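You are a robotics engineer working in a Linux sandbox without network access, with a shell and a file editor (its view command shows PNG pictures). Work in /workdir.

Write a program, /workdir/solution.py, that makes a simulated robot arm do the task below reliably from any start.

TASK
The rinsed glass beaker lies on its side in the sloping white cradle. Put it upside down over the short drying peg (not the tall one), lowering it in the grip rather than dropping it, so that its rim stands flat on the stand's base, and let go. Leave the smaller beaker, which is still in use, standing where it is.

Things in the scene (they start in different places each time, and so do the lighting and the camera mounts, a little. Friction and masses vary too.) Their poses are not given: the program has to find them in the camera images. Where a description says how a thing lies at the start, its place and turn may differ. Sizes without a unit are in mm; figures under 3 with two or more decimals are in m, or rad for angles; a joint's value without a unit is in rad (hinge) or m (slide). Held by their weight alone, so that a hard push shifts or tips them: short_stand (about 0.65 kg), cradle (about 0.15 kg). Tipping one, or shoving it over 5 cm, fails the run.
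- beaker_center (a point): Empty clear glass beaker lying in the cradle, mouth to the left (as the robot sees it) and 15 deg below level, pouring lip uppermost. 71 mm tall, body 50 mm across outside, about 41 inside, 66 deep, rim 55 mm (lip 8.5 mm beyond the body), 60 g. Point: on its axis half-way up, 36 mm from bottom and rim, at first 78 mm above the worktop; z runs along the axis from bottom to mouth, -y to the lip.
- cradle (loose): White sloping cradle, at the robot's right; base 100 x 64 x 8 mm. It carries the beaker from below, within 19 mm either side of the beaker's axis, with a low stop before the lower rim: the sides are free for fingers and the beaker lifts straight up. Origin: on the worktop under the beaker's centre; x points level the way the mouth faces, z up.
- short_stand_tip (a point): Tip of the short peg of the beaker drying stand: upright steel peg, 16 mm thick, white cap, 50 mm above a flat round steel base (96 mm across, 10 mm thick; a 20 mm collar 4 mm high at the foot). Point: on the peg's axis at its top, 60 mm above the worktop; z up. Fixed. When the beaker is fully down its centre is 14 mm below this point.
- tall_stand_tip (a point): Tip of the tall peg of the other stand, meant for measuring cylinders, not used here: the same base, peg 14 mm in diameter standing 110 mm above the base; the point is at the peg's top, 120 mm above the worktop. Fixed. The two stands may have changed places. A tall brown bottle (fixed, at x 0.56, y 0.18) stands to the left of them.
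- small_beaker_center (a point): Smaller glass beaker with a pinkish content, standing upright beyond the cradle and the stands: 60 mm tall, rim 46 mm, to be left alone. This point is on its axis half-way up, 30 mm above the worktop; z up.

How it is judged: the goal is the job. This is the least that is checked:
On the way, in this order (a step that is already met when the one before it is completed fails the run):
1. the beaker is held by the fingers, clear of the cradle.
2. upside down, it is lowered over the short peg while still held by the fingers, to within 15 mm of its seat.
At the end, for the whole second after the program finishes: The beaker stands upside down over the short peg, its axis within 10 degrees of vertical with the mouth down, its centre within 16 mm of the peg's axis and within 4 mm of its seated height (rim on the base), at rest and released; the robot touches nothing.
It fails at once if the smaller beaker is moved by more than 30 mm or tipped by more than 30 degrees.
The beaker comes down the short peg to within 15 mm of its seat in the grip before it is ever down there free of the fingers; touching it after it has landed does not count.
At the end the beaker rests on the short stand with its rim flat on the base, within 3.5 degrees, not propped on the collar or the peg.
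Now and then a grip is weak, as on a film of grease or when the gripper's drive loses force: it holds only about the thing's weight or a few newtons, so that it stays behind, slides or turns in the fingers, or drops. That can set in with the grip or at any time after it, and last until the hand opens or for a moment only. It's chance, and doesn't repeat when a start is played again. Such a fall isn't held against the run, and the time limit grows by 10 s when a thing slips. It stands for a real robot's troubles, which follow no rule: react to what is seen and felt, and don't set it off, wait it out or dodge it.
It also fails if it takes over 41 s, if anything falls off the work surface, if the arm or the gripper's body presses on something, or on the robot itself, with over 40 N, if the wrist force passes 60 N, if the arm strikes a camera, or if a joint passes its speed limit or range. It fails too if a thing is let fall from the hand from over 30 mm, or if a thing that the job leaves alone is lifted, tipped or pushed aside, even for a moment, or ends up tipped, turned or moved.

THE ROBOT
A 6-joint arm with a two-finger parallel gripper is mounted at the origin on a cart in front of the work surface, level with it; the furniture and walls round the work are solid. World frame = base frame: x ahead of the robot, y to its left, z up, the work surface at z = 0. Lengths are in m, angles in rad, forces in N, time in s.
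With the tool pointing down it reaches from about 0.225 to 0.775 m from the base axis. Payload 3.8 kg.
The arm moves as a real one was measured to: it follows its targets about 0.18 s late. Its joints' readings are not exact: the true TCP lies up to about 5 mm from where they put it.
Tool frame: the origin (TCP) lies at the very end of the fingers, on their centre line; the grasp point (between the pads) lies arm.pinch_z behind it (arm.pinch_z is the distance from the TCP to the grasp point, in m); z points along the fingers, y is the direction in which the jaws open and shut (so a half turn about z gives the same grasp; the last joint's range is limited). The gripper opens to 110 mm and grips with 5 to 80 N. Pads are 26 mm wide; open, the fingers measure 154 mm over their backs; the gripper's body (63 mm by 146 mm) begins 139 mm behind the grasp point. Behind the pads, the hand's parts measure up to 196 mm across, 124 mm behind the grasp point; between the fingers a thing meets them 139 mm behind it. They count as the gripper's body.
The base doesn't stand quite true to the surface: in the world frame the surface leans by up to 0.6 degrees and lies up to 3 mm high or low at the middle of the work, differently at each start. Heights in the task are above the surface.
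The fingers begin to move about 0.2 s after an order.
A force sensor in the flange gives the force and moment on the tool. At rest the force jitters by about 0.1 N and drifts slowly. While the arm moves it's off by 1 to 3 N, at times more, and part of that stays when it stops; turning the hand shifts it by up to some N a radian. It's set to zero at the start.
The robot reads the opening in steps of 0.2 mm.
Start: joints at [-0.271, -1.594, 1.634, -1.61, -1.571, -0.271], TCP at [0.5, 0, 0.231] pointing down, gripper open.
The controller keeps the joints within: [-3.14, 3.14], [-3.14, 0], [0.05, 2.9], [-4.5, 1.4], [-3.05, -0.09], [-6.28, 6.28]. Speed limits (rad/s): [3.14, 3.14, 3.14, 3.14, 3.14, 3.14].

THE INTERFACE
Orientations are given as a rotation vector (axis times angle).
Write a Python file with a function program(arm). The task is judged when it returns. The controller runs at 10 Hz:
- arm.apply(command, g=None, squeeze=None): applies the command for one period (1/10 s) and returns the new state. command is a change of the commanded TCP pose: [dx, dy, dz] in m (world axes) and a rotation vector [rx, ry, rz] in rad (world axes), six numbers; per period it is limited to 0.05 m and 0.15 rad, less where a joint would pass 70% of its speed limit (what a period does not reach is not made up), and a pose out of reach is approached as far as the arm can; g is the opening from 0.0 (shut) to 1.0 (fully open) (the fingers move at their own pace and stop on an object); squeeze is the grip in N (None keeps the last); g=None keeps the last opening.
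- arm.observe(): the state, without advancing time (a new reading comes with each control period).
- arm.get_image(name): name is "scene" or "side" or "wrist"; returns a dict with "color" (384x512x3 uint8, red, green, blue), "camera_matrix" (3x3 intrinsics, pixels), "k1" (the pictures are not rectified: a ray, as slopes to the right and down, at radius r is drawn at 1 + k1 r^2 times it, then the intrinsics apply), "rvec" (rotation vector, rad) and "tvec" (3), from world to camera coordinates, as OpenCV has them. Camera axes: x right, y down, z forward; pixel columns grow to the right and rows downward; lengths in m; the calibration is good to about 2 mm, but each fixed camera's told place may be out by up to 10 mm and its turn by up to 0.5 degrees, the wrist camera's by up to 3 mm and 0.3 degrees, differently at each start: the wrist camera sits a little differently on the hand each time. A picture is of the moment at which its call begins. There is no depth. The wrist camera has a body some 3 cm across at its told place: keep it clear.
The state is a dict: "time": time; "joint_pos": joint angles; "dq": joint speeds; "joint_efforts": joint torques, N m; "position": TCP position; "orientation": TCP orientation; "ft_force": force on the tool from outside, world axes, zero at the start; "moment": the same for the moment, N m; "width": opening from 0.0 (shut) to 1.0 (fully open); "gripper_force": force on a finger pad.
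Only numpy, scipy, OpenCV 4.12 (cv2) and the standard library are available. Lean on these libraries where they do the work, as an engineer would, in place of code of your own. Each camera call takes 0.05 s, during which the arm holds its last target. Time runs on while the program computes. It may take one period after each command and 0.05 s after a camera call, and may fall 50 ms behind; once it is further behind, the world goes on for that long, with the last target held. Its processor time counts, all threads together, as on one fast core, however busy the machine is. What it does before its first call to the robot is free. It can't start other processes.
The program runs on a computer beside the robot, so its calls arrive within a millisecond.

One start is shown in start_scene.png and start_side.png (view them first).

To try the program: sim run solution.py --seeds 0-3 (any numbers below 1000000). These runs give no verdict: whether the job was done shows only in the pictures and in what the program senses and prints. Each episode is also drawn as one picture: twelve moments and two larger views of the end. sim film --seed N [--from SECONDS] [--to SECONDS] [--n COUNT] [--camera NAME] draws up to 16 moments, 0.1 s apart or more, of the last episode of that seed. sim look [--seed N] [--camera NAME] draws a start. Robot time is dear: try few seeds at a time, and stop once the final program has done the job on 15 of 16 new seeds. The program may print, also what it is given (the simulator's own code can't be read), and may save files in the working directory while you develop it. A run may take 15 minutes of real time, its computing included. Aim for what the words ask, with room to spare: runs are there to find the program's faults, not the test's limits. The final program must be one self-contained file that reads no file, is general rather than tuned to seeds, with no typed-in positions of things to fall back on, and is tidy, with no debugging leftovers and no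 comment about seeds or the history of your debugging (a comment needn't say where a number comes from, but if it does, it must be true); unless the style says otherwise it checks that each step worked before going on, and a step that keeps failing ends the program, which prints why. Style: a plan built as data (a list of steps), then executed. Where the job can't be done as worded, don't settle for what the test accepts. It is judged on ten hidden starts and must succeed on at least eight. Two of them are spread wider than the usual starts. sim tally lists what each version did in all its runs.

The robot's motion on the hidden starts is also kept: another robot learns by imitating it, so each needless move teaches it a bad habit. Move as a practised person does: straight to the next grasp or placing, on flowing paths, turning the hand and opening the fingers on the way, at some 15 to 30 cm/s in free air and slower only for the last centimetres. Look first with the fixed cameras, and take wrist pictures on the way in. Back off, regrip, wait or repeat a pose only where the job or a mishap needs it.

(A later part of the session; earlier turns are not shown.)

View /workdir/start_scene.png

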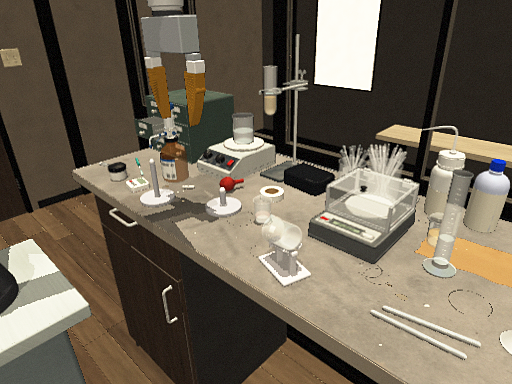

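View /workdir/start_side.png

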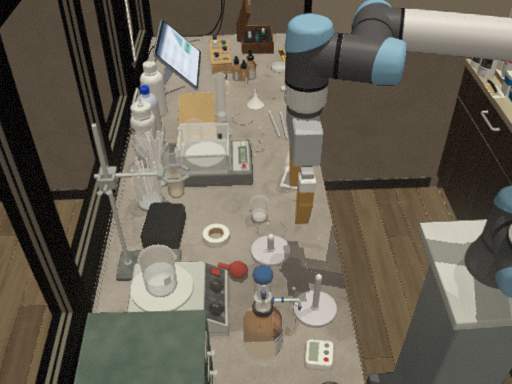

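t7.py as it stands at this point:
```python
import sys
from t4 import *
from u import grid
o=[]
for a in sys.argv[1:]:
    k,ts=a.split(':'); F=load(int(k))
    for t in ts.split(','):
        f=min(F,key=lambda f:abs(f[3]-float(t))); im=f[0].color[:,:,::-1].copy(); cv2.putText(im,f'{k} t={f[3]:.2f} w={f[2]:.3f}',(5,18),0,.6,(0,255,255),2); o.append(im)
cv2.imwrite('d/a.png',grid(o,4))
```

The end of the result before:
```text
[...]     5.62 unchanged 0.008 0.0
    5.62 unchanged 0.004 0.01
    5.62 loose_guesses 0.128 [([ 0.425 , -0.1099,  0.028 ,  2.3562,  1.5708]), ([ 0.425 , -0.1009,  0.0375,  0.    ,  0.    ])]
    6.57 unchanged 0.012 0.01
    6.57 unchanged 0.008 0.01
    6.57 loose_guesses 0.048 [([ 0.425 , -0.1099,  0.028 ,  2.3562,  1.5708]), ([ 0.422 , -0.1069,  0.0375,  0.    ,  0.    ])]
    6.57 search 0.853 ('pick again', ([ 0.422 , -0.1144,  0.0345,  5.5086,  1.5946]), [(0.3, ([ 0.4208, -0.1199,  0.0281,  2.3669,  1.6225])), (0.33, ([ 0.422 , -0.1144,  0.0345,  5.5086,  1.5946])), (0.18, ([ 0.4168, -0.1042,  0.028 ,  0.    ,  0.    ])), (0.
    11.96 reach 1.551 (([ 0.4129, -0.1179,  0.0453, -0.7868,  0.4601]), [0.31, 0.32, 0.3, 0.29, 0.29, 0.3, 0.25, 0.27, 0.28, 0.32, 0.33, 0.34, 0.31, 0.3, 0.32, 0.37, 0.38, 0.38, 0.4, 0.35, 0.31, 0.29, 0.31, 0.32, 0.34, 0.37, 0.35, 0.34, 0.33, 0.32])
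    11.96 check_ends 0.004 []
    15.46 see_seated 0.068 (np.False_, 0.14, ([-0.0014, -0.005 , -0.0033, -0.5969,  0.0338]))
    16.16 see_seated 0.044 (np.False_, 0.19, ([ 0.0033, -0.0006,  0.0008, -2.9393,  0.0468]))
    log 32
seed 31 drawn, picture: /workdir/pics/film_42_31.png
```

```bash
cd /workdir; python3 t7.py 30:5.7,6.88,7.98,8.4 32:6.5,10.8,11.9,13.0 32:13.5,14.8,15.4,16.5; grep -E 'see_hold' d/run32.txt | sed 's/array//g' | tail -26
```

View /workdir/d/a.png

```text
12.61 see_hold 0.048 (([ 0.0006, -0.0011,  0.0098,  1.0874]), 0.34, 0.0467, 15.0, ([-0.4, -0.3, -2.7]))
12.76 see_hold 0.052 (([ 0.0006, -0.0011,  0.0098,  1.0874]), 0.37, 0.0467, 15.0, ([-1.1, -0.3, -2.2]))
12.91 see_hold 0.048 (([ 0.0006, -0.0011,  0.0098,  1.0874]), 0.33, 0.0467, 15.0, ([-1.6, -1.1, -2.6]))
13.06 see_hold 0.032 (([ 0.0018, -0.0022,  0.0122,  1.0863]), 0.37, 0.0467, 15.0, ([-0.9, -1.5, -1.3]))
13.21 see_hold 0.032 (([ 0.0052, -0.0021,  0.0187,  1.087 ]), 0.37, 0.0467, 15.0, ([-0.8, -0.5, -0.3]))
13.36 see_hold 0.060 (([ 0.0052, -0.0021,  0.0187,  1.087 ]), 0.32, 0.0461, 26.0, ([ 0. , -1.2, -1.1]))
13.51 see_hold 0.052 (([ 0.0052, -0.0021,  0.0187,  1.087 ]), 0.3, 0.0461, 26.0, ([ 0.4, -2.2, -0.9]))
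13.66 see_hold 0.052 (([ 0.0052, -0.0021,  0.0187,  1.087 ]), 0.25, 0.0461, 26.0, ([ 0. , -1.5, -1.3]))
13.81 see_hold 0.040 (([ 0.0052, -0.0021,  0.0187,  1.087 ]), 0.34, 0.0461, 26.0, ([ 0.8, -2.9, -1.3]))
13.96 see_hold 0.032 (([ 0.0041, -0.0004,  0.0166,  1.0866]), 0.34, 0.0461, 26.0, ([ 0.5, -2.9, -1.3]))
14.11 see_hold 0.036 (([ 0.0041, -0.0004,  0.0166,  1.0866]), 0.37, 0.0461, 26.0, ([ 0.3, -3.7, -1.5]))
14.26 see_hold 0.028 (([ 0.0041, -0.0004,  0.0166,  1.0866]), 0.3, 0.0461, 26.0, ([-0.2, -4.3, -0.9]))
14.41 see_hold 0.044 (([ 0.0042, -0.0023,  0.0168,  1.0873]), 0.41, 0.0461, 26.0, ([-0.2, -3.5, -1.4]))
14.56 see_hold 0.048 (([ 0.0042, -0.0023,  0.0168,  1.0873]), 0.41, 0.0461, 26.0, ([-0.7, -4.1, -1.4]))
14.71 see_hold 0.048 (([ 0.0042, -0.0023,  0.0168,  1.0873]), 0.4, 0.0461, 26.0, ([-0.2, -3.7, -1.6]))
14.86 see_hold 0.032 (([ 0.0042, -0.0023,  0.0168,  1.0873]), 0.4, 0.0461, 26.0, ([-0.7, -5.3, -1.4]))
15.01 see_hold 0.060 (([ 0.0042, -0.0023,  0.0168,  1.0873]), 0.4, 0.0461, 26.0, ([-1.3, -3.9,  0.5]))
15.16 see_hold 0.040 (([ 0.0042, -0.0023,  0.0168,  1.0873]), 0.4, 0.0461, 26.0, ([-1.7, -3.1, -1.1]))
15.31 see_hold 0.056 (([ 0.0031, -0.0028,  0.0272,  1.0952]), 0.52, 0.0461, 26.0, ([-1.6, -3.1, -1.7]))
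15.46 see_hold 0.040 (([ 0.0108, -0.0024,  0.0275,  1.0646]), 0.48, 0.0461, 25.8, ([-4.4, -1.3, 26.6]))
15.61 see_hold 0.032 (([ 0.0135, -0.0034,  0.033 ,  1.0762]), 0.51, 0.0461, 25.9, ([-1.7, -3.3, -2.1]))
15.76 see_hold 0.052 (([ 0.0135, -0.0034,  0.033 ,  1.0762]), 0.52, 0.0461, 25.9, ([-1. , -3. , -1.5]))
15.91 see_hold 0.032 (([ 0.0135, -0.0034,  0.033 ,  1.0762]), 0.49, 0.0461, 25.9, ([-2.2, -4.5, -2.1]))
16.16 see_hold 0.036 (([ 0.0135, -0.0034,  0.033 ,  1.0762]), 0.19, 0.0461, 25.9, ([-4.5, -6.6,  5. ]))
16.31 see_hold 0.048 (([ 0.0135, -0.0034,  0.033 ,  1.0762]), 0.26, 0.046, 25.9, ([-1.8, -3.5, -2.3]))
16.46 see_hold 0.040 (([ 0.0135, -0.0034,  0.033 ,  1.0762]), 0.18, 0.046, 25.9, ([-2.3, -4.2, -2.8]))
```

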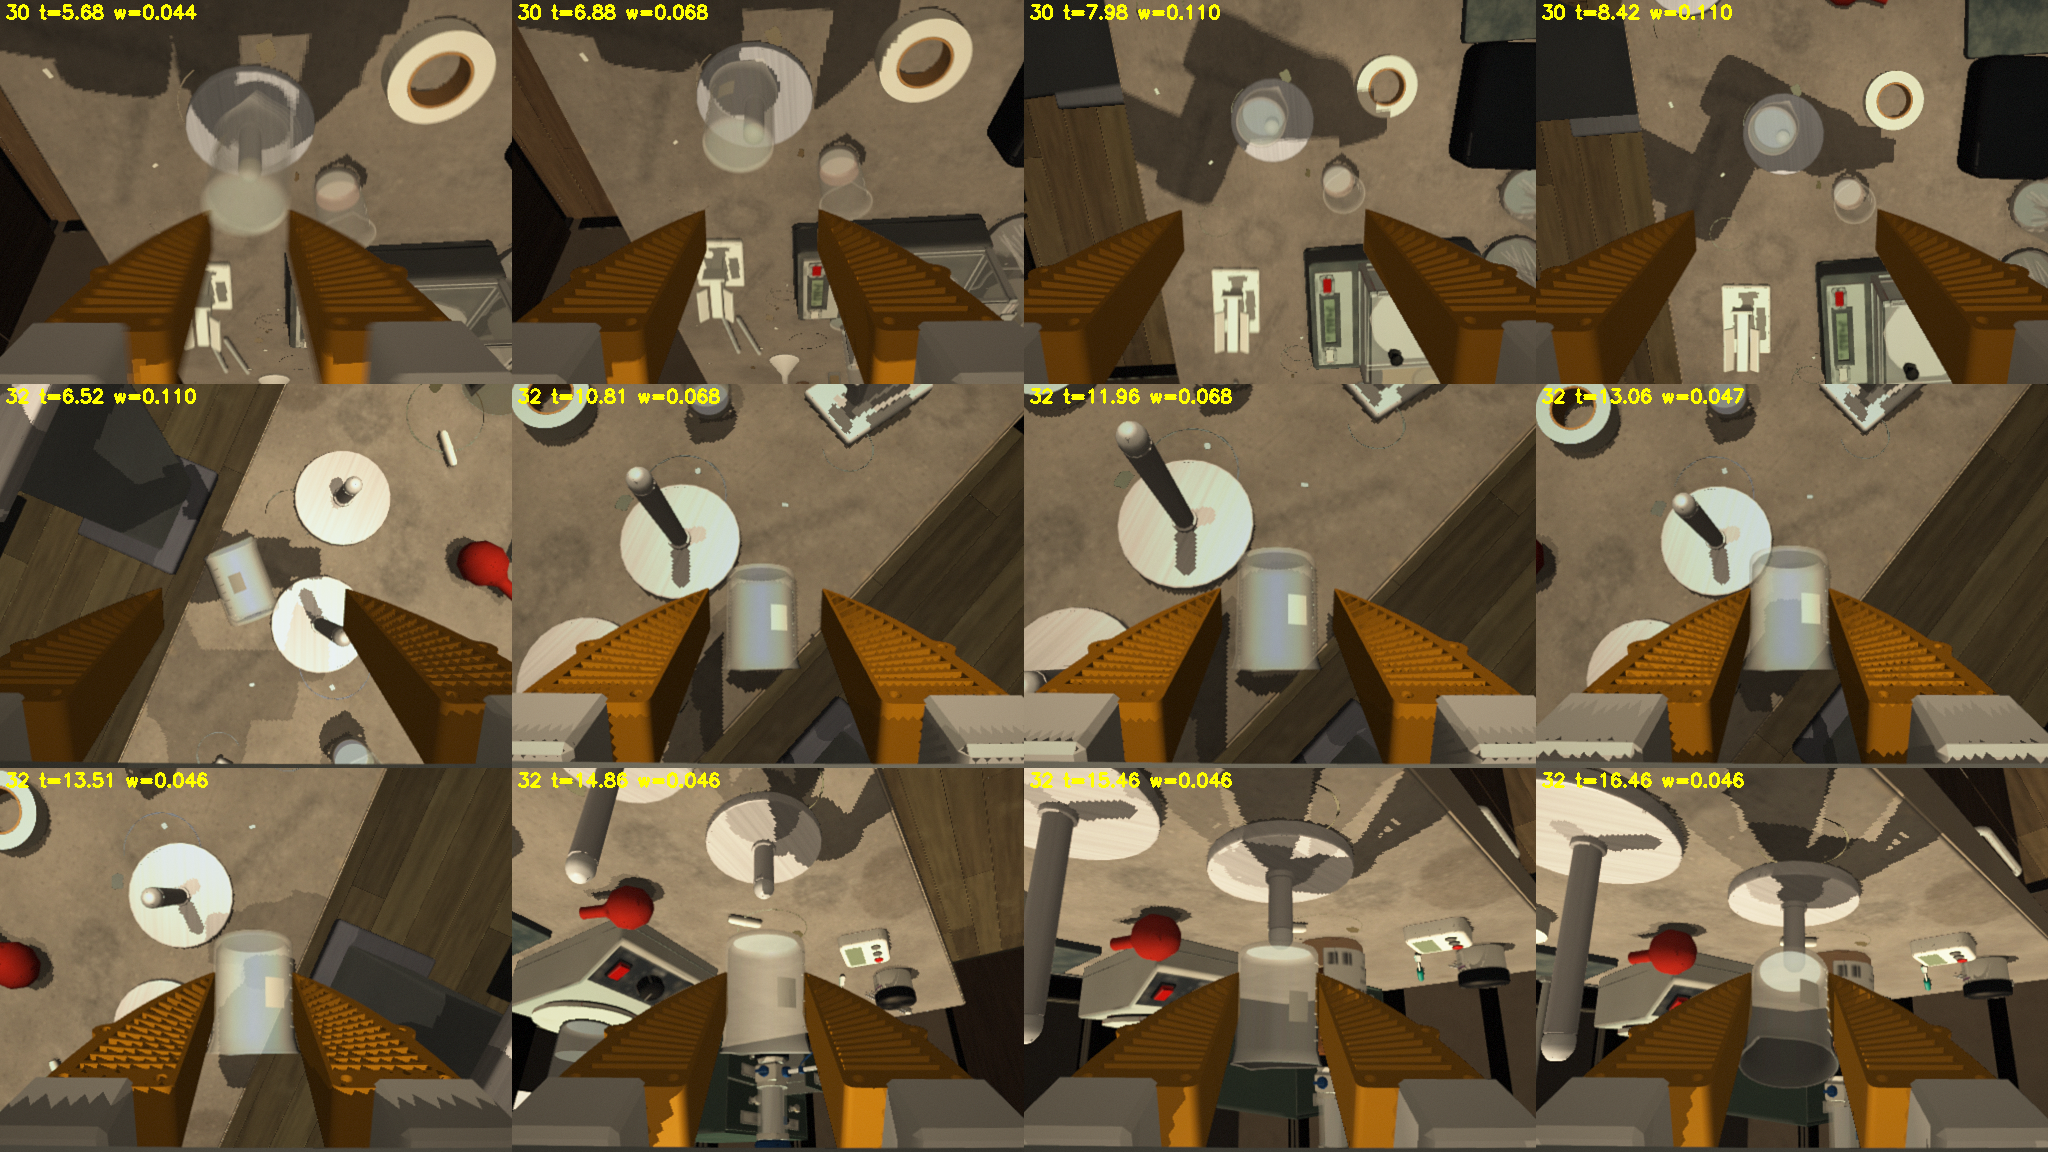

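```bash
cd /workdir && wc -l solution.py && sed -n 1,460p solution.py
```

```bash
cd /workdir && sed -n 460,960p solution.py
```

```text
930 solution.py
"""Take the rinsed beaker out of its cradle and stand it upside down over the short drying peg.

Things are found by fitting their known shapes to the pictures, mostly in the ratio of blue to red,
in which shadows vanish and glass, steel and white plastic stand out from the worktop.

The hand's pose (grasp point and fingers) and the beaker's (centre and axis, bottom to mouth) are both
five numbers: x, y, z, heading, tilt. A tilt is the angle from straight down towards the heading.
The jaws always close level, across the heading. Upright things are x, y, z, heading.
"""
from collections import Counter, namedtuple
from copy import copy
from functools import cached_property
from itertools import product

import cv2
import numpy as np
from scipy.interpolate import BSpline
from scipy.optimize import differential_evolution, least_squares
from scipy.spatial.transform import Rotation

cv2.setNumThreads(1)

# ---------------------------------------------------------------- shapes

UP = np.array([0.0, 0.0, 1.0])
RISE = np.array([0.0, 0.0, 1.0, 0.0, 0.0])
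WORKTOP = ((0.38, 0.68), (-0.56, 0.22))     # x and y range that is searched
RIGHT_HALF = (WORKTOP[0], (WORKTOP[1][0], -0.15))


def lathe(*profile):
    """Points of a convex solid turned about z, from (radius, z) pairs."""
    a = np.linspace(0, 2 * np.pi, 32, endpoint=False)
    return np.vstack([np.c_[r * np.cos(a), r * np.sin(a), np.full_like(a, z)] for r, z in profile])


def peg(radius, top):
    return lathe((radius, BASE_TOP), (radius, top - radius), (0.7 * radius, top - 0.3 * radius), (0.2 * radius, top))


HALF_HEIGHT, BODY_RADIUS, RIM_RADIUS = 0.0355, 0.025, 0.0275
BODY = lathe((0.023, -HALF_HEIGHT), (BODY_RADIUS, -0.033), (BODY_RADIUS, 0.031))
MOUTH = lathe((BODY_RADIUS, 0.026), (RIM_RADIUS, HALF_HEIGHT))
LIP = np.array([[0, -0.0335, HALF_HEIGHT]])
CIRCLES = ((RIM_RADIUS, 0.035), (0.024, -0.0345), (0.022, -0.0305))    # rim, bottom, inner floor
BALANCE_POINT = -0.004                      # along the axis, towards the thick bottom

CRADLE_TILT = np.radians(75)
CRADLE_SEAT = np.array([0.0055, 0, 0.077])  # the beaker's centre from the middle of the base plate
PLATE = np.array([[x, y, z] for x in (-0.05, 0.05) for y in (-0.032, 0.032) for z in (0, 0.008)])
IN_CRADLE = Rotation.from_euler("YZ", [np.pi - CRADLE_TILT, -np.pi / 2])
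POSTS = np.array([[x, y, z] for x in (-0.035, 0.04) for y, z in ((-0.008, 0), (0.008, 0), (-0.02, 0.06), (0.02, 0.06))])
LOADED_CRADLE = [PLATE] + [IN_CRADLE.apply(p) + CRADLE_SEAT for p in (BODY, np.vstack([MOUTH, LIP]))]

BASE_TOP, SHORT_TOP, TALL_TOP = 0.010, 0.060, 0.120
DISC = lathe((0.048, 0), (0.048, BASE_TOP))
SHORT_PEG, TALL_PEG = peg(0.008, SHORT_TOP), peg(0.007, TALL_TOP)
SMALL_BEAKER = lathe((0.020, 0), (0.021, 0.055), (0.023, 0.060))

LYING = [Rotation.from_euler("Y", np.pi / 2).apply(BODY) + BODY_RADIUS * UP]
STANDING = [BODY + HALF_HEIGHT * UP]

Obstacle = namedtuple("Obstacle", "x y radius top margin")     # an upright cylinder to keep clear of
BOTTLE = Obstacle(0.56, 0.18, 0.06, 0.24, 0.025)                # with its spout


def hand_balls(opening):
    """Balls (x, y, z, radius; from the grasp point) that stand for the fingers, the hand, its camera and the wrist."""
    fingers = [[x, opening / 2 + r, z, r] for x in (-0.01, 0.01) for z, r in (
        (0.016, 0.003), (-0.005, 0.004), (-0.03, 0.006), (-0.055, 0.008), (-0.08, 0.010), (-0.105, 0.011))]
    half = np.array(fingers + [[0, opening / 2 + 0.018, -0.13, 0.028], [0, 0.04, -0.17, 0.045]])
    camera_and_wrist = [[-0.076, 0, -0.202, 0.025], [0, 0, -0.25, 0.05], [0, 0, -0.33, 0.07]]
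    return np.vstack([half, half * [1, -1, 1, 1], camera_and_wrist])


CARRYING_BALLS = np.vstack([hand_balls(2 * BODY_RADIUS), [0, 0, 0, 0.045]])

# ---------------------------------------------------------------- settings

FULL_OPENING = 0.110
WIDE_OPENING, NARROW_OPENING = 0.082, 0.068
HELD_WIDTH = (0.043, 0.056)
SQUEEZE, FIRM_SQUEEZE = 15.0, 26.0
SPEED, TURN_SPEED, JOINT_SPEED = 0.28, 0.97, 1.35
PERIOD, PICTURE_TIME = 0.1, 0.05
HOVER, CREEP = 0.003, 0.0007                # the touch-down starts this far above the seat, in such steps
TOUCH_FORCE, BUMP_FORCE = 3.5, 12.0
FAIR_MATCH, GOOD_MATCH = 0.25, 0.3          # scores from which the beaker counts as seen
MOST_TILT = np.radians(65)                  # of the hand at the peg, where its camera nears the worktop
TRIES = 4


def turn(angle):
    """The same direction as an angle between -pi and pi."""
    return (angle + np.pi) % (2 * np.pi) - np.pi


def axis_of(heading, tilt):
    return np.stack([np.sin(tilt) * np.cos(heading), np.sin(tilt) * np.sin(heading), -np.cos(tilt)], -1)


def placed(points, place):
    """World points of an upright thing at x, y, z, heading."""
    c, s = np.cos(place[3]), np.sin(place[3])
    return points @ np.array([[c, s, 0], [-s, c, 0], [0, 0, 1]]) + place[:3]


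def around(point, reach):
    return [(c - reach, c + reach) for c in point[:2]]


# ---------------------------------------------------------------- vision

class View:
    """One picture with its camera."""

    def __init__(self, shot):
        self.R = Rotation.from_rotvec(shot["rvec"]).as_matrix()
        self.eye = -self.R.T @ shot["tvec"]
        self.K, self.k1 = np.asarray(shot["camera_matrix"]), shot["k1"]
        self.color = shot["color"]

    def project(self, points):
        c = (points - self.eye) @ self.R.T
        slope = c[..., :2] / np.maximum(c[..., 2:], 1e-3)
        r2 = np.minimum(slope[..., :1] ** 2 + slope[..., 1:] ** 2, 1.5)
        return slope * (1 + self.k1 * r2) * self.K.diagonal()[:2] + self.K[:2, 2]

    @staticmethod
    def sample(image, pixels):
        pixels = np.clip(pixels, -9, 999).astype(np.float32)
        return cv2.remap(image, pixels, None, cv2.INTER_LINEAR, borderValue=(np.nan,) * 4)

    def from_above(self, image, xs, ys, level):
        """The image as cast on a level plane."""
        return self.sample(image, self.project(np.dstack(np.broadcast_arrays(xs, ys[:, None], level))))

    @cached_property
    def tint(self):
        """Log of blue over red, zero on the worktop; NaN where the fingers or other brown things hide it."""
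        rgb = np.log(cv2.GaussianBlur(self.color.astype(np.float32), (0, 0), 0.7) + 4)
        tint = rgb[..., 2] - rgb[..., 0]
        top = self.from_above(tint, *(np.arange(*span, 0.006) for span in WORKTOP), 0)
        top = top[top > -0.8]
        if top.size:
            counts, bins = np.histogram(top, np.arange(-0.8, 0.3, 0.04))
            tint -= np.median(top[np.abs(top - bins[counts.argmax()] - 0.02) < 0.06])
        tint[cv2.dilate((tint < -0.25).astype(np.uint8), None) > 0] = np.nan
        return tint

    def without(self, *things):
        """A copy in which the tint of known things, each given as (parts, place), is hidden."""
        mask = np.zeros(self.tint.shape, np.uint8)
        for parts, place in things:
            for part in parts:
                pixels = np.clip(self.project(placed(part, place)), -2000, 2000)
                cv2.fillConvexPoly(mask, cv2.convexHull(pixels.astype(np.int32)), 1)
        other = copy(self)
        other.tint = np.where(cv2.dilate(mask, None, iterations=2), np.float32(np.nan), self.tint)
        return other

    @cached_property
    def edges(self):
        """Edge directions as doubled-angle vectors, near 1 long on any clear edge of tint or brightness."""
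        rgb = np.log(cv2.GaussianBlur(self.color.astype(np.float32), (0, 0), 0.9) + 20)
        red, green, blue = cv2.split(rgb)
        field, power = 0, 1.0
        for channel, noise in ((blue - red, 0.006), (red + green + blue, 0.03)):
            gx, gy = (cv2.Sobel(channel, -1, *d, scale=1 / (8 * noise)) for d in ((1, 0), (0, 1)))
            field = field + np.dstack([gx * gx - gy * gy, 2 * gx * gy])
            power = power + gx * gx + gy * gy
        return field / cv2.dilate(power, None)[..., None]

    def edge_along(self, pixels, directions):
        """From -1 to 1: how well edges at the pixels run in the given directions."""
        field = np.nan_to_num(self.sample(self.edges, pixels))
        dx, dy = directions[..., 0], directions[..., 1]
        return (field[..., 0] * (dy * dy - dx * dx) - field[..., 1] * 2 * dx * dy) / (dx * dx + dy * dy + 1e-12)


def outline(view, parts, place):
    """Model points on the silhouette of a union of convex parts, and their outward normals in the picture."""
    hulls, points, normals, owners = [], [], [], []
    for k, part in enumerate(parts):
        pixels = np.clip(view.project(placed(part, place)), -2000, 2000)
        i = cv2.convexHull(pixels.astype(np.float32), returnPoints=False).ravel()
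        j = np.roll(i, -1)
        side = pixels[j] - pixels[i]
        length = np.linalg.norm(side, axis=1) + 1e-9
        outward = np.c_[side[:, 1], -side[:, 0]] / length[:, None]
        ends = np.cumsum(length)
        along = np.linspace(0, ends[-1], int(np.clip(ends[-1] / 2.5, 8, 100)), endpoint=False)
        e = np.searchsorted(ends, along)
        share = ((ends[e] - along) / length[e])[:, None]
        hulls.append((outward, np.vecdot(outward, pixels[i])))
        points.append(share * part[i[e]] + (1 - share) * part[j[e]])
        normals.append(outward[e])
        owners.append(np.full(len(e), k))
    points, normals, owners = np.vstack(points), np.vstack(normals), np.concatenate(owners)
    beyond = view.project(placed(points, place)) + 1.5 * normals
    free = np.all([(owners == k) | ((beyond @ outward.T - offset).max(1) > 0)
                   for k, (outward, offset) in enumerate(hulls)], axis=0)
    return points[free], normals[free]


def scan(view, parts, area, headings=(0.0,), count=1, tile=0.12):
    """The best (score, place) pairs for an upright shape in an area, by matching its silhouette tile by tile."""
    step = 0.003
    level = np.vstack(parts)[:, 2].mean()
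    xs, ys = (np.arange(*span, step) for span in area)
    scores = np.zeros((len(headings), len(ys), len(xs)), np.float32)
    discs = [cv2.getStructuringElement(cv2.MORPH_ELLIPSE, (d, d)) for d in (3, 7, 9)]
    for i in np.array_split(np.arange(len(xs)), np.ceil(len(xs) * step / tile)):
        for j in np.array_split(np.arange(len(ys)), np.ceil(len(ys) * step / tile)):
            middle = np.array([xs[i].mean(), ys[j].mean(), 0])
            rays = [[placed(part, np.r_[middle, h]) - view.eye for part in parts] for h in headings]
            casts = [[(view.eye + r * (level - view.eye[2]) / r[:, 2:] - middle)[:, :2] / step for r in rs]
                     for rs in rays]
            n = min(int(max(np.abs(c).max() for cs in casts for c in cs)) + 6, 70)
            image = view.from_above(view.tint, xs[i[0]] + step * np.arange(-n, len(i) + n),
                                    ys[j[0]] + step * np.arange(-n, len(j) + n), level)
            image = np.nan_to_num(np.clip(image / 0.08, 0, 1))
            for score, cast in zip(scores, casts):
                mask = np.zeros((2 * n + 1, 2 * n + 1), np.uint8)
                for c in cast:
                    cv2.fillConvexPoly(mask, cv2.convexHull(np.round(16 * (c + n)).astype(np.int32)), 1, shift=4)
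                inner = mask - cv2.erode(mask, discs[1])
                outer = cv2.dilate(mask, discs[2]) - cv2.dilate(mask, discs[0])
                template = inner / max(inner.sum(), 1) - outer / max(outer.sum(), 1)
                score[np.ix_(j, i)] = cv2.matchTemplate(image, template.astype(np.float32), cv2.TM_CCORR)
    best, found = scores.max(0), []
    for _ in range(count):
        i, j = cv2.minMaxLoc(best)[3]
        found.append((best[j, i], np.array([xs[i], ys[j], 0, headings[scores[:, j, i].argmax()]])))
        cv2.circle(best, (i, j), int(0.04 / step), -1, -1)
    return found


Fit = namedtuple("Fit", "place agreeing seen")


def fit(view, parts, guess, reaches=(4, 2)):
    """Pull an upright shape onto the edges of tint near its silhouette, searching `reaches` pixels in turn.

    Also gives the share of the silhouette that is seen, and the share of that which lies on an edge.
    """
    spread = np.array([0.01, 0.01, 0.002, 0.15])
    place = guess
    for reach in reaches:
        points, normals = outline(view, parts, place)
        pixels = view.project(placed(points, place))
        offsets = np.arange(-reach - 1, reach + 1.1, 0.5)
        profile = np.tanh(view.sample(view.tint, pixels[:, None] + offsets[:, None] * normals[:, None]) / 0.15)
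        seen = np.isfinite(profile).all(1)
        drop, offsets = np.nan_to_num(profile[:, :-4] - profile[:, 4:]), offsets[2:-2]
        at = (drop * np.exp(-0.5 * (offsets / reach) ** 2)).argmax(1)
        clear = seen & (drop[np.arange(len(at)), at] > 0.1)
        found = pixels + offsets[at, None] * normals

        def misses(trial):
            return np.vecdot(view.project(placed(points, trial)) - found, normals)[clear]

        def residuals(change):
            m = misses(guess + change * spread) * 3 / reach
            return np.r_[0.4 * np.sign(m) * np.sqrt(np.log1p(m * m)), change]

        place = guess + spread * least_squares(residuals, (place - guess) / spread, ftol=1e-3, max_nfev=12).x
    return Fit(place, (np.abs(misses(place)) < 1.2).sum() / max(seen.sum(), 1), seen.mean())


def refit(view, parts, guess, turns=(0,)):
    """Fit a shape whose place is known only to a few centimetres."""
    found = fit(view, parts, guess, (10, 4, 2))
    if found.agreeing < 0.92 or found.seen < 0.9:
        _, place = scan(view, parts, around(guess, 0.036), guess[3] + np.array(turns))[0]
        place[2] = guess[2]
        found = max(found, fit(view, parts, place, (6, 2)), key=lambda f: f.agreeing * f.seen)
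    return found


def edge_support(view, part, place, above=0.0):
    """How well the silhouette of a part, above a height, runs along edges."""
    points, normals = outline(view, [part], place)
    support = view.edge_along(view.project(placed(points, place))[None], normals[:, ::-1] * [1, -1])[0]
    chosen = points[:, 2] > above
    return support[chosen].sum() / max(chosen.sum(), 1)


def beaker_score(view, poses):
    """For each beaker pose (a row), how well its rim, bottom, inner floor and sides run along edges."""
    centre, axis = poses[:, None, :3], axis_of(poses[:, 3], poses[:, 4])[:, None]
    side = np.cross(axis, centre - view.eye)
    side /= np.linalg.norm(side, axis=-1, keepdims=True) + 1e-9
    front = np.cross(axis, side)
    a = (np.arange(18)[:, None] + 0.25) * np.pi / 9
    radial, tangent = np.cos(a) * side + np.sin(a) * front, np.cos(a) * front - np.sin(a) * side
    z = np.linspace(-0.026, 0.022, 5)[:, None]
    points = np.hstack([centre + h * axis + r * radial for r, h in CIRCLES]
                       + [centre + z * axis + s * BODY_RADIUS * side for s in (-1, 1)])
    along = np.hstack([tangent] * len(CIRCLES) + [np.repeat(axis, 2 * len(z), 1)])
    pixels = view.project(points)
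    return view.edge_along(pixels, view.project(points + 1e-4 * along) - pixels).mean(1)


def match_beaker(views, guess, leeway, to_world=lambda rows: rows):
    """The best score and the best beaker parameters within `leeway` of a guess."""
    def cost(changes):
        poses = to_world(guess + changes.T * leeway)
        return -np.mean([beaker_score(view, poses) for view in views], axis=0)

    draws = np.random.default_rng(0).uniform(-1, 1, (700, len(guess)))
    draws[:100] *= np.linspace(0, 0.3, 100)[:, None]
    best = differential_evolution(
        cost, [(-1, 1)] * len(guess), init=draws[np.argsort(cost(draws.T))[:40]], strategy="currenttobest1bin",
        mutation=(0.4, 0.8), recombination=0.9, maxiter=15, tol=0, vectorized=True, updating="deferred",
        polish=False, rng=0)
    return -best.fun, guess + best.x * leeway


# ---------------------------------------------------------------- motion

def hand_rotation(pose):
    return Rotation.from_euler("ZY", np.stack([pose[..., 3], np.pi - pose[..., 4]], -1)).as_matrix()


def joint_angles(poses):
    """The arm's joints for hand poses; the elbow is straight (0) where a pose is out of reach."""
    upper_arm, forearm, offset, wrist_link, shoulder_height, hand_length = 0.425, 0.392, 0.134, 0.1, 0.163, 0.322
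    R = hand_rotation(poses)
    x, z = R[:, :, 0], R[:, :, 2]
    wrist = poses[:, :3] - hand_length * z
    pan = np.arctan2(wrist[:, 1], wrist[:, 0]) - np.arcsin(np.minimum(offset / np.hypot(*wrist[:, :2].T), 1))
    ahead = axis_of(pan, np.full_like(pan, np.pi / 2))
    across = np.cross(UP, ahead)
    link = np.cross(z, across)
    link /= np.linalg.norm(link, axis=1, keepdims=True)
    end = wrist - wrist_link * link
    r, h = np.vecdot(end, ahead), end[:, 2] - shoulder_height
    elbow = np.arccos(np.clip((r * r + h * h - upper_arm ** 2 - forearm ** 2) / (2 * upper_arm * forearm), -1, 1))
    lift = -np.arctan2(h, r) - np.arctan2(forearm * np.sin(elbow), upper_arm + forearm * np.cos(elbow))
    pitch = np.arctan2(-link[:, 2], np.vecdot(link, ahead)) - np.pi / 2
    roll = np.unwrap(np.arctan2(np.vecdot(np.cross(x, link), z), -np.vecdot(link, x)))
    return np.c_[pan, lift, elbow, pitch - lift - elbow, -np.arccos(np.vecdot(z, across)), roll]


def awkwardness(poses, balls, obstacles):
    """For each hand pose, a penalty for coming near an obstacle or a limit of the arm; 0 if it does neither."""
    centres = poses[:, None, :3] + balls[:, :3] @ hand_rotation(poses).transpose(0, 2, 1)
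    penalty = np.zeros(len(poses))
    for obstacle in obstacles:
        aside = np.hypot(centres[..., 0] - obstacle.x, centres[..., 1] - obstacle.y) - obstacle.radius
        above = centres[..., 2] - obstacle.top
        gap = np.where((aside > 0) & (above > 0), np.hypot(aside, above), np.maximum(aside, above)) - balls[:, 3]
        penalty += 150 * np.maximum(obstacle.margin - gap, 0).max(1)
    penalty += 30 * np.maximum(centres[..., 0] + balls[:, 3] - WORKTOP[0][1], 0).max(1)     # clutter at the back
    pan, _, elbow, _, bend, _ = joint_angles(poses).T
    beyond = [0.55 - elbow, elbow - 2.55, -2.7 - bend, bend + 0.45, np.abs(poses[:, 3] - pan) - 5.5]
    return penalty + 10 * np.maximum(beyond, 0).sum(0)


def easiest(poses, costs, balls, obstacles):
    """The index of the pose with the least sum of cost and awkwardness, there and on the way down to it."""
    return np.argmin(costs + sum(awkwardness(np.array(poses) + z * RISE, balls, obstacles) for z in (0, 0.09)))


def curve(*corners):
    """Hand poses along a polygon with rounded corners."""
    degree = min(2, len(corners) - 1)
    knots = np.r_[np.zeros(degree), np.linspace(0, 1, len(corners) - degree + 1), np.ones(degree)]
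    return BSpline(knots, np.array(corners), degree)(np.linspace(0, 1, 80))


def route(start, goal, balls, obstacles):
    """The lowest arch that clears the obstacles and comes straight down on the goal."""
    way = goal - start
    if way[2] < -0.02 and np.hypot(*way[:2]) < -0.3 * way[2] and np.abs(way[3:]).max() < -6 * way[2]:
        return curve(start, goal - 0.8 * way[2] * RISE, goal - 0.3 * way[2] * RISE, goal)

    def arch(height):
        top = np.r_[goal[:2], height, goal[3:]]
        if start[2] > height:
            # Turning early and tilting late brings the goal into the wrist camera's view soonest.
            first = [start + (top - start) * [0.5, 0.5, 0.2, 0.75, 0.15]]
        else:
            first = [start + min(0.05, (height - start[2]) * 0.6) * RISE,
                     np.r_[start[:2] + 0.2 * way[:2], height, start[3:] + 0.2 * way[3:]]]
        return curve(start, *first, top, goal + 0.035 * RISE, goal)

    arches = {h: arch(h) for h in goal[2] + np.arange(0.115, 0.24, 0.02)}
    return arches[min(arches, key=lambda h: awkwardness(arches[h][::2], balls, obstacles).mean() + h / 4)]


def timetable(path, slow_end):
    """When to pass each pose of a path. Its last `slow_end` metres are slow; None if it ends in free air."""
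    steps = np.diff(path, axis=0)
    lengths = np.linalg.norm(steps[:, :3], axis=1)
    left = np.cumsum(lengths[::-1])[::-1]
    speeds = SPEED if slow_end is None else np.minimum(SPEED, 0.033 + 2.2 * np.maximum(left - slow_end, 0))
    spans = np.max([lengths / speeds, np.hypot(*steps[:, 3:].T) / TURN_SPEED,
                    np.abs(np.diff(joint_angles(path), axis=0)).max(1) / JOINT_SPEED], axis=0) + 1e-6
    done = np.cumsum(spans) - spans / 2
    ease = np.sqrt(np.minimum(done / 0.2, (spans.sum() - done) / (0.12 if slow_end is None else 0.03)))
    return np.r_[0, np.cumsum(spans / np.minimum(ease, 1))]


class Mishap(Exception):
    """A step did not work; `remedy` names the plan to go on with."""

    def __init__(self, why, remedy):
        super().__init__(why)
        self.remedy = remedy


class Robot:
    def __init__(self, arm):
        self.arm = arm
        self.state = arm.observe()
        self.target = np.zeros(5)
        self.target = self.pose()
        self.squeeze = SQUEEZE
        self.forces = [self.state["ft_force"]]

    def pose(self):
        """The hand's measured pose."""
        R = Rotation.from_rotvec(self.state["orientation"]).as_matrix()
        heading = self.target[3] + turn(np.arctan2(-R[0, 1], R[1, 1]) - self.target[3])
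        tilt = np.arctan2(R[:, 2] @ axis_of(heading, np.pi / 2), -R[2, 2])
        return np.r_[self.state["position"] - self.arm.pinch_z * R[:, 2], heading, tilt]

    @property
    def width(self):
        return self.state["width"] * FULL_OPENING

    def look(self, camera="wrist"):
        self.state = self.arm.observe()
        return View(self.arm.get_image(camera))

    def command(self, target=None, opening=None):
        """One control period towards a hand pose, within the controller's limits; None keeps pose or opening."""
        way = np.zeros(5) if target is None else target - self.target
        swing = np.ptp(joint_angles(np.array([self.target, self.target + way])), axis=0).max()
        target = self.target + way / max(1, np.linalg.norm(way[:3]) / 0.046, np.hypot(*way[3:]) / 0.148, swing / 0.21)
        old, new = hand_rotation(self.target), hand_rotation(target)
        shift = target[:3] - self.target[:3] + self.arm.pinch_z * (new - old)[:, 2]
        self.state = self.arm.apply(np.r_[shift, Rotation.from_matrix(new @ old.T).as_rotvec()],
                                    None if opening is None else opening / FULL_OPENING, self.squeeze)
        self.target = target
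        self.forces.append(self.state["ft_force"])

    def halt(self, opening=None):
        """Take the target back to where the hand is, which also takes the load off a contact."""
        here = self.pose()
        while not np.allclose(self.target, here):
            self.command(here, opening)

    def set_jaws(self, opening, done):
        for _ in range(15):
            self.command(opening=opening)
            if done():
                return True
```

```text
                return True
        return False

    def follow(self, path, watch=None, opening=None, slow_end=None, if_bumped="find again"):
        """Run along a path. `watch()` may look and return a corrected goal, to which the path bends."""
        times = timetable(path, slow_end)
        most_bend = np.array([0.005, 0.005, 0.005, 0.03, 0.03])
        clock, bend, goal = 0.0, np.zeros(5), path[-1]
        while clock < times[-1] or not np.allclose(self.target, goal):
            clock += PERIOD
            bend += np.clip(goal - path[-1] - bend, -most_bend, most_bend)
            self.command(np.array([np.interp(clock, times, column) for column in path.T]) + bend, opening)
            if np.linalg.norm(self.forces[-1] - np.median(self.forces[-15:], axis=0)) > BUMP_FORCE:
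                self.halt()
                raise Mishap("the hand met something", if_bumped)
            if watch and clock < times[-1]:
                before = self.state["time"]
                corrected = watch()
                goal = goal if corrected is None else corrected
                clock += min(self.arm.observe()["time"] - before, PICTURE_TIME)


# ---------------------------------------------------------------- the job

class Job:
    """What is known about the scene, and the steps that the plans are made of."""

    def __init__(self, arm):
        self.robot = Robot(arm)
        self.first_views = None
        self.short = self.tall = self.small = self.cradle = None
        self.beaker = None      # its pose when last seen
        self.cradled = True     # whether it lay in the cradle when last seen
        self.hold = None        # its centre in the hand's frame, and its tilt less the hand's
        self.hold_seen = False  # whether the last picture showed it in the fingers
        self.hold_in_doubt = False      # whether it shifted and has not been seen since
        self.lowered = False    # whether it has come down the peg in the grip

    # -- what follows from what is known

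    def obstacles(self, short_stand=True, cradle=True):
        floor = self.short[2]
        found = [BOTTLE, Obstacle(*self.tall[:2], 0.007, TALL_TOP, 0.025),
                 Obstacle(*self.tall[:2], 0.048, floor + BASE_TOP, 0.003)]
        if self.small is not None:
            found.append(Obstacle(*self.small[:2], 0.03, 0.06, 0.02))
        if short_stand:
            found += [Obstacle(*self.short[:2], 0.008, SHORT_TOP, 0.01),
                      Obstacle(*self.short[:2], 0.048, floor + BASE_TOP, 0.003)]
        if cradle:
            for ahead, radius, top in ((-0.022, 0.021, 0.068), (0.0, 0.02, 0.062), (0.024, 0.014, 0.052)):
                x, y, _ = placed(np.array([ahead, 0, 0]), self.cradle)
                found += [Obstacle(x, y, radius, top, 0.008), Obstacle(x, y, 0.034, floor + 0.008, 0.003)]
        return found

    def stand_shapes(self):
        return ([DISC, SHORT_PEG], self.short), ([DISC, TALL_PEG], self.tall)

    def in_cradle(self):
        return np.r_[placed(CRADLE_SEAT, self.cradle), self.cradle[3], CRADLE_TILT]

    def seat(self):
        return self.short[:3] + (BASE_TOP + HALF_HEIGHT) * UP

    def on_peg(self, beaker):
        return (np.hypot(*(beaker[:2] - self.short[:2])) < 0.016 and abs(beaker[4]) < 0.3
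                and beaker[2] - self.seat()[2] < 0.012)

    def was_clear(self, place):
        """Whether a fallen beaker could be here: on a stand, the cradle, or what was bare worktop at the start."""
        if any(np.hypot(*(place - known)[:2]) < 0.06 for known in (self.short, self.tall, self.cradle)):
            return True
        patch = np.linspace(-0.02, 0.02, 7)
        tints = [view.from_above(view.tint, place[0] + patch, place[1] + patch, 0) for view in self.first_views]
        return (np.abs(tints) < 0.035).any(0).mean() > 0.8

    @staticmethod
    def held_at(hand, holds):
        """World poses of the beaker for rows of in-hand parameters."""
        return np.c_[hand[:3] + holds[:, :3] @ hand_rotation(hand).T, np.full(len(holds), hand[3]),
                     hand[4] + holds[:, 3]]

    def hold_of(self, beaker):
        """In-hand parameters of a beaker that the fingers are closed on."""
        hand = self.robot.pose()
        centre = hand_rotation(hand).T @ (beaker[:3] - hand[:3])
        return np.r_[centre * [1, 0, 1], beaker[4] - hand[4]]

    def hand_for(self, centre, heading, tilt):
        """The hand's pose that gives the held beaker this pose."""
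        pose = np.r_[centre, heading, tilt - self.hold[3]]
        pose[:3] -= hand_rotation(pose) @ self.hold[:3]
        return pose

    def grasp_pose(self, heading, tilt, along, aside, lift):
        point = self.beaker[:3] + (BALANCE_POINT + along) * axis_of(*self.beaker[3:])
        return np.r_[point + [-aside * np.sin(heading), aside * np.cos(heading), lift], heading, tilt]

    # -- looking

    def survey(self):
        """Find the stands, the cradle and the smaller beaker from where the arm starts."""
        scene, side, wrist = self.first_views = [self.robot.look(name) for name in ("scene", "side", "wrist")]
        discs = [fit(scene, [DISC], place) for _, place in scan(scene, [DISC], WORKTOP, count=4, tile=0.45)]
        discs = sorted(discs, key=lambda d: -d.agreeing * d.seen)[:2]
        if discs[1].agreeing < 0.6:
            raise Mishap("the two stands were not found", "start")
        stands, tallness, errors = [], [], {scene: [], side: [], wrist: []}
        for disc in discs:
            sightings = {scene: disc.place}
            for view in (side, wrist):
                found = refit(view, [DISC], disc.place)
                if found.agreeing > 0.8 and found.seen > 0.5:
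                    sightings[view] = found.place
            tallness.append(np.mean([edge_support(view, TALL_PEG, place, above=SHORT_TOP + 0.008)
                                     - edge_support(view, SHORT_PEG, place, above=SHORT_TOP - 0.006)
                                     for view, place in sightings.items()]))
            stands.append(list(sightings.values())[-1])
            for view, place in sightings.items():
                errors[view].append((stands[-1] - place)[:3])
        self.short, self.tall = (stands[k] for k in np.argsort(tallness))
        # The stands show by how much each fixed camera's told place is out.
        for view in (scene, side):
            if errors[view]:
                view.eye += np.mean(errors[view], axis=0)

        headings = np.radians(np.arange(10, 161, 10))
        cradles = [fit(scene, LOADED_CRADLE, place)
                   for _, place in scan(scene.without(*self.stand_shapes()), [PLATE], RIGHT_HALF, headings, 5, 0.45)]
        cradle = max(cradles, key=lambda c: c.agreeing * c.seen)
        if cradle.agreeing < 0.35:
            raise Mishap("the cradle was not found", "start")
        self.cradle = cradle.place
        self.beaker = self.in_cradle()

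        known = *self.stand_shapes(), (LOADED_CRADLE + [POSTS], self.cradle)
        views = [view.without(*known) for view in self.first_views]
        places = [place for view in views
                  for _, place in scan(view, [SMALL_BEAKER], ((0.41, 0.75), (-0.45, 0.1)), count=4, tile=0.19)]
        fits = [[fit(view, [SMALL_BEAKER], place, (3,)) for view in views] for place in places]
        support = [sum(f.agreeing * f.seen for f in row) for row in fits]
        if max(support) > 1.05:
            self.small = np.mean([f.place for f in fits[np.argmax(support)]], axis=0)

    def see_cradle(self, view):
        """Correct the beaker's pose by that of the loaded cradle; tells whether it was seen."""
        found = refit(view, LOADED_CRADLE, np.r_[self.cradle[:2], self.short[2], self.cradle[3]], (-0.15, 0, 0.15))
        if found.agreeing < 0.7 or found.seen < 0.45:
            return False
        self.cradle = found.place
        self.beaker = self.in_cradle()
        return True

    def see_beaker(self, view):
        """Correct the beaker's pose by its own outline; tells whether it was seen."""
        score, pose = match_beaker([view], self.beaker, np.array([0.008, 0.008, 0.001, 0.1, 0.02]))
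        if score > GOOD_MATCH:
            self.beaker = pose
        return score > GOOD_MATCH

    def see_stand(self, view):
        found = refit(view, [DISC], self.short)
        if found.agreeing > 0.85 and found.seen > 0.6:
            self.short = (self.short + found.place) / 2

    def see_seated(self, view):
        """Whether the beaker stands upside down over the short peg."""
        score, pose = match_beaker([view], np.r_[self.seat(), 0, 0], np.array([0.011, 0.011, 0.006, 3, 0.06]))
        if score > GOOD_MATCH:
            self.beaker = np.r_[pose[:3], 0, 0]
        return score > GOOD_MATCH

    def see_hold(self, view):
        """Follow the beaker in the fingers; tells whether it is seen to sit still. Grips harder if it has moved."""
        hand = self.robot.pose()
        leeway = np.array([0.010, 0.004, 0.012, 0.2]) * ([1, 1, 1, 1] if self.hold_seen else [2, 1, 2, 2.5])
        before = beaker_score(view, self.held_at(hand, self.hold[None]))[0]
        score, hold = match_beaker([view], self.hold, leeway, lambda holds: self.held_at(hand, holds))
        moved = False
        if score > max(GOOD_MATCH, before + 0.05):
            moved = self.hold_seen and np.any(np.abs(hold - self.hold) > [0.004, 0.004, 0.005, 0.12])
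            self.hold = hold
        if moved:
            print(f"{self.robot.state['time']:.1f} s: the beaker moved in the fingers")
            self.robot.squeeze = FIRM_SQUEEZE
        self.hold_seen = score > FAIR_MATCH
        return self.hold_seen and not moved

    def feel_hold(self):
        """Keep up with where the held beaker is, and stop if it has gone."""
        if self.robot.width < HELD_WIDTH[0]:
            self.robot.halt(WIDE_OPENING)
            raise Mishap("the beaker slipped out of the fingers", "find again")
        self.beaker = self.held_at(self.robot.pose(), self.hold[None])[0]

    def unchanged(self, scene, point):
        """The share of the space round a point that the scene camera shows as it did at the start."""
        first = self.first_views[0]
        pixels = first.project(point[:3] + 0.015 * np.mgrid[-1:1:7j, -1:1:7j, -1:1:7j].reshape(3, -1).T)[None]
        tints = [view.sample(view.tint, pixels) for view in (first, scene)]
        greys = [np.log(view.sample(view.color.mean(-1, np.float32) + 4, pixels)) for view in (first, scene)]
        return np.mean((np.ptp(tints, axis=0) < 0.04) & (np.ptp(greys, axis=0) < 0.2))

    def loose_guesses(self, view, point, reach):
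        """Likely poses of a beaker on the worktop near a point, each with its leeway, the best silhouette first."""
        plate = fit(view, [PLATE], self.cradle, (10, 4, 2))
        if plate.agreeing > 0.55 and plate.seen > 0.5:
            self.cradle = plate.place
        small = [] if self.small is None else [([SMALL_BEAKER], self.small)]
        view = view.without(*self.stand_shapes(), ([PLATE, POSTS], self.cradle), *small)
        scene = self.robot.look("scene")
        area = [np.clip(span, *limits) for span, limits in zip(around(point, reach), WORKTOP)]
        guesses = []
        for parts, headings in ((LYING, np.radians(np.arange(0, 180, 15))), (STANDING, [0.0])):
            found = [(score, place) for score, place in scan(view, parts, area, headings, count=6)
                     if score > 0.4 and self.was_clear(place) and self.unchanged(scene, place[:3] + 0.03 * UP) < 0.75]
            for score, (x, y, _, heading) in found[:1]:
                for flip in (0, np.pi):
                    if parts is LYING:
                        guess = [x, y, 0.028, heading + flip, np.pi / 2], [0.014, 0.014, 0.009, 0.2, 0.2]
                    else:
                        guess = [x, y, HALF_HEIGHT + 0.002, 0, flip], [0.012, 0.012, 0.009, 0, 0]
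                    guesses.append((score, *np.array(guess)))
        return [guess[1:] for guess in sorted(guesses, key=lambda guess: -guess[0])]

    def fly_over(self, point, height, tilt):
        """Move the hand to where its camera looks down on a point; gives the pictures taken on the way."""
        robot, here, views = self.robot, self.robot.target, []
        x, y = point[:2] - 0.03 * axis_of(here[3], np.pi / 2)[:2]
        paths = [curve(here, np.r_[here[:2], max(here[2], z), here[3:]], [x, y, z, here[3], tilt])
                 for z in np.arange(height, 0.3, 0.035)]
        balls, obstacles = hand_balls(FULL_OPENING), self.obstacles()
        path = min(paths, key=lambda p: awkwardness(p[::4], balls, obstacles).mean() + p[-1, 2])
        robot.follow(path, lambda: views.append(robot.look()), FULL_OPENING)
        return views + [robot.look()]

    def search(self):
        """Find out where a lost beaker is; gives the plan to go on with."""
        robot, lost_at = self.robot, self.beaker
        near_cradle = self.cradled and np.hypot(*(lost_at[:2] - self.cradle[:2])) < 0.09
        self.cradled = near_cradle and self.unchanged(robot.look("scene"), self.in_cradle()) > 0.45
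        if self.cradled:
            self.beaker = self.in_cradle()
            return "pick again"

        for lookout in (None, lost_at, self.cradle if near_cradle else self.short):
            view = robot.look() if lookout is None else self.fly_over(lookout, 0.26, 0.0)[-1]
            if self.see_seated(view):
                return "finish" if self.lowered else "pick again"
            guesses = self.loose_guesses(view, lost_at, 0.2 if lookout is None else 0.35)
            if guesses:
                break
        if not guesses and not near_cradle:
            raise Mishap("the beaker is nowhere to be seen on the worktop", None)
        guesses = guesses or [(self.in_cradle(), np.array([0.015, 0.015, 0.008, 0.2, 0.25]))]

        # Pictures from several sides tell the mouth from the bottom.
        point = guesses[0][0][:3]
        views = self.fly_over(point, 0.17, 0.35 if robot.target[4] < 0.1 else -0.25)
        views = [v for v in views if np.all(np.abs(v.project(point) - (256, 150)) < (170, 130))] or views
        views = [views[len(views) // 4], views[2 * len(views) // 3], views[-1]]
        guesses = self.loose_guesses(views[-1], point, 0.06) or guesses
        score, pose = max((match_beaker(views, match_beaker(views, guess, leeway)[1], leeway / 3)
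                           for guess, leeway in guesses), key=lambda match: match[0])
        if score < FAIR_MATCH:
            raise Mishap("what was seen does not match the beaker", "find again")
        self.beaker = pose
        return "pick again"

    # -- moving

    def reach(self):
        """Bring the open fingers round the beaker, tilted so that grasp and placing share the turn."""
        robot, here, tilt = self.robot, self.robot.target, self.beaker[4]
        standing = abs(np.sin(tilt)) < 0.3
        if standing:
            headings = here[3] + np.radians(np.arange(-180, 180, 15))
            tilts = np.radians([-35, -20] if tilt < 1 else [50, 40])
            best_tilt = tilts[0]
        else:
            headings = turn(self.beaker[3]) + 2 * np.pi * np.array([-1, 0, 1])
            tilts, best_tilt = tilt - np.linspace(np.radians(25), MOST_TILT, 9), tilt / 2 + 0.045
        low = self.beaker[2] < 0.045 and not self.on_peg(self.beaker)
        # On the worktop the fingertips need room, so the grasp may shift along, aside and up.
        shifts = ((0, -0.012, 0.008), (0, -0.004, 0.004), (0.005, 0.012)) if low else ((0,), (0,), (0,))
        options = list(product(headings, tilts, (0,) if standing else shifts[0], *shifts[1:]))
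        costs = [0.3 * abs(h - here[3]) + abs(t - best_tilt) + 20 * np.abs(shift).sum() for h, t, *shift in options]
        opening = NARROW_OPENING if low else WIDE_OPENING
        balls = hand_balls(opening)
        obstacles = self.obstacles(short_stand=not self.on_peg(self.beaker), cradle=low)
        heading, *rest = options[easiest([self.grasp_pose(*option) for option in options], costs, balls, obstacles)]
        see, sightings = self.see_cradle if self.cradled else self.see_beaker, []
        goal = self.grasp_pose(heading, *rest)

        def watch():
            left = np.linalg.norm((robot.target - goal)[:3])
            if 0.02 < left < 0.26:
                sightings.append(see(robot.look()))
            if left < 0.06 and len(sightings) > 2 and not any(sightings):
                robot.halt()
                raise Mishap("the wrist camera does not show the beaker where it was expected", "find again")
            return self.grasp_pose(heading if standing else heading + turn(self.beaker[3] - heading), *rest)

        robot.follow(route(here, goal, balls, obstacles), watch, opening, slow_end=0.045 if low else 0.0)

    def check_ends(self):
        """Before gripping a fallen beaker, make sure from close by which end is its mouth."""
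        if self.cradled or self.on_peg(self.beaker):
            return
        view, (*centre, heading, tilt) = self.robot.look(), self.beaker
        ray = centre - view.eye
        if abs(ray @ axis_of(heading, tilt)) < 0.35 * np.linalg.norm(ray):
            return      # seen square from the side, the ends look alike
        leeway = np.array([0.008, 0.008, 0.004, 0.1, 0.1])
        score, _ = match_beaker([view], self.beaker, leeway)
        other_score, other = match_beaker([view], np.r_[centre, heading + np.pi, np.pi - tilt], leeway)
        if other_score > max(GOOD_MATCH, score + 0.04):
            self.beaker = other
            raise Mishap("the beaker lies the other way round", "pick again")

    def grip(self):
        robot = self.robot
        robot.squeeze = SQUEEZE
        widths = [robot.width]

        def closed():
            widths.append(robot.width)
            stopped = widths[-1] < HELD_WIDTH[1] and widths[-2] - widths[-1] < 0.0005
            return stopped or robot.state["gripper_force"] > 0.8 * SQUEEZE

        robot.set_jaws(0.0, closed)
        if not HELD_WIDTH[0] < robot.width < HELD_WIDTH[1]:
            self.cradled = False
            raise Mishap(f"the fingers closed to {robot.width * 1000:.0f} mm, not on the beaker's body", "find again")
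        self.hold = self.hold_of(self.beaker)
        self.hold_seen = self.hold_in_doubt = self.lowered = False
        self.see_hold(robot.look())

    def bring(self, destination, obstacles, remedy):
        """Carry the beaker to a pose, which `destination()` gives, watching it and the stand on the way."""
        robot, goal = self.robot, self.hand_for(*destination())
        ever_seen = self.hold_seen

        def watch():
            nonlocal ever_seen
            self.feel_hold()
            view = robot.look()
            steady = self.see_hold(view)
            self.see_stand(view)
            wanted = self.hand_for(*destination())
            landing = np.hypot(*(wanted - robot.target)[:2]) < 0.02 and robot.pose()[2] > robot.target[2]
            if abs(wanted[4] - goal[4]) > 0.35 or (landing and ever_seen and not steady):
                robot.halt()
                raise Mishap("the beaker has shifted in the fingers", remedy)
            ever_seen = ever_seen or steady
            return wanted

        robot.follow(route(robot.target, goal, CARRYING_BALLS, obstacles), watch,
                     slow_end=0.04 if self.hold_in_doubt else 0.0, if_bumped=remedy)

    def check_hold(self):
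        """Look how the beaker sits in the fingers now; it may have slid all the way down the peg."""
        view = self.robot.look()
        self.feel_hold()
        if self.see_seated(view):
            self.hold = self.hold_of(self.beaker)
        self.see_hold(view)
        self.hold_in_doubt = not self.hold_seen

    def carry(self):
        """Lift the beaker, turn it mouth down on the way, and bring it down the peg to just above its seat."""
        if abs(self.hold[3]) > MOST_TILT + 0.1:
            return "lay down"
        headings = self.robot.target[3] + np.radians(np.arange(-180, 181, 10))
        heading = headings[easiest([self.hand_for(self.seat(), h, 0) for h in headings],
                                   0.5 * np.abs(headings - self.robot.target[3]), hand_balls(WIDE_OPENING),
                                   self.obstacles(short_stand=False))]
        self.bring(lambda: (self.seat() + HOVER * UP, heading, 0), self.obstacles(False, False), "carry again")

    def lower(self, depth, step):
        """Go down by at most `depth` until the beaker is felt to land; tells whether it was."""
        robot = self.robot
        resting = np.median(robot.forces[-4:], axis=0)[2]
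        felt = False
        for _ in range(round(depth / step)):
            robot.command(robot.target - step * RISE)
            self.feel_hold()
            self.lowered = self.lowered or self.on_peg(self.beaker)
            felt = robot.forces[-1][2] - resting > TOUCH_FORCE
            if felt:
                break
        robot.halt()
        return felt

    def touch_down(self):
        if not self.lower(HOVER + 0.008, CREEP):
            # A weak grip lets the beaker slide instead of pressing on the base.
            self.see_hold(self.robot.look())
            self.feel_hold()
        if abs(self.beaker[2] - self.seat()[2]) > 0.009:
            raise Mishap("the beaker did not come to rest at its seat", "carry again")

    def lay_down(self):
        """Lay a beaker that this grip cannot turn mouth down on its side, where there is room to take it anew."""
        here, obstacles = self.robot.target, self.obstacles()
        balls = np.vstack([hand_balls(FULL_OPENING), CARRYING_BALLS])
        spots = product(WORKTOP[0][0] + np.array([0.07, 0.11, 0.15]), WORKTOP[1][0] + np.arange(0.08, 0.6, 0.02))
        options = [(np.array([*spot, self.short[2] + RIM_RADIUS + 0.008]), here[3] + h, np.pi / 2)
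                   for spot in spots for h in np.radians(np.arange(-180, 180, 30))]
        poses = np.array([self.hand_for(*option) for option in options])
        regrasps = np.array([[*centre, heading, np.pi / 4] for centre, heading, _ in options])
        costs = (3 * np.hypot(*(poses - here)[:, :2].T) + 0.3 * np.abs(poses[:, 3] - here[3])
                 + awkwardness(regrasps, balls, obstacles))
        choice = options[easiest(poses, costs, balls, obstacles)]
        self.cradled = False
        self.bring(lambda: choice, obstacles, "lay down")
        self.lower(0.016, 1.5 * CREEP)

    def let_go(self):
        robot = self.robot
        if not robot.set_jaws(NARROW_OPENING, lambda: robot.width > NARROW_OPENING - 0.008):
            raise Mishap("the fingers do not open", None)

    def withdraw(self):
        """Raise the fingers clear of the beaker."""
        here = self.robot.target
        back = np.r_[-0.03 * axis_of(*here[3:]), 0, 0]
        self.robot.follow(curve(here, here + back + 0.05 * RISE))

    def back_off(self):
        """Open the fingers and, if they are low, raise them, so that the beaker can come to rest untouched."""
        self.let_go()
        if self.robot.target[2] < 0.13:
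            self.withdraw()

    def confirm(self):
        if not self.see_seated(self.robot.look()):
            raise Mishap("the beaker is not seen standing over the peg", "find again")


# A step may hand over to another plan: by returning its name, or by a mishap that names it.
PICK = [Job.reach, Job.grip]
FINISH = [Job.let_go, Job.withdraw, Job.confirm]
PLACE = [Job.carry, Job.touch_down, *FINISH]
LAY_DOWN = [Job.lay_down, Job.let_go, Job.withdraw, *PICK, *PLACE]
PLANS = {
    "start": [Job.survey, *PICK, *PLACE],
    "find again": [Job.back_off, Job.search],
    "pick again": [Job.reach, Job.check_ends, Job.grip, *PLACE],
    "carry again": [Job.check_hold, *PLACE],
    "lay down": LAY_DOWN,
    "finish": FINISH,
}


def program(arm):
    job, steps, failures = Job(arm), list(PLANS["start"]), Counter()
    while steps:
        step = steps.pop(0)
        try:
            next_plan = step(job)
        except Mishap as mishap:
            failures[step] += 1
            print(f"{job.robot.state['time']:.1f} s, step '{step.__name__}': {mishap}")
            if mishap.remedy is None or failures[step] >= TRIES:
                print(f"giving up at step '{step.__name__}'")
                return
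            next_plan = mishap.remedy
        if next_plan:
            steps = list(PLANS[next_plan])
    print("the beaker stands upside down over the short peg")
```

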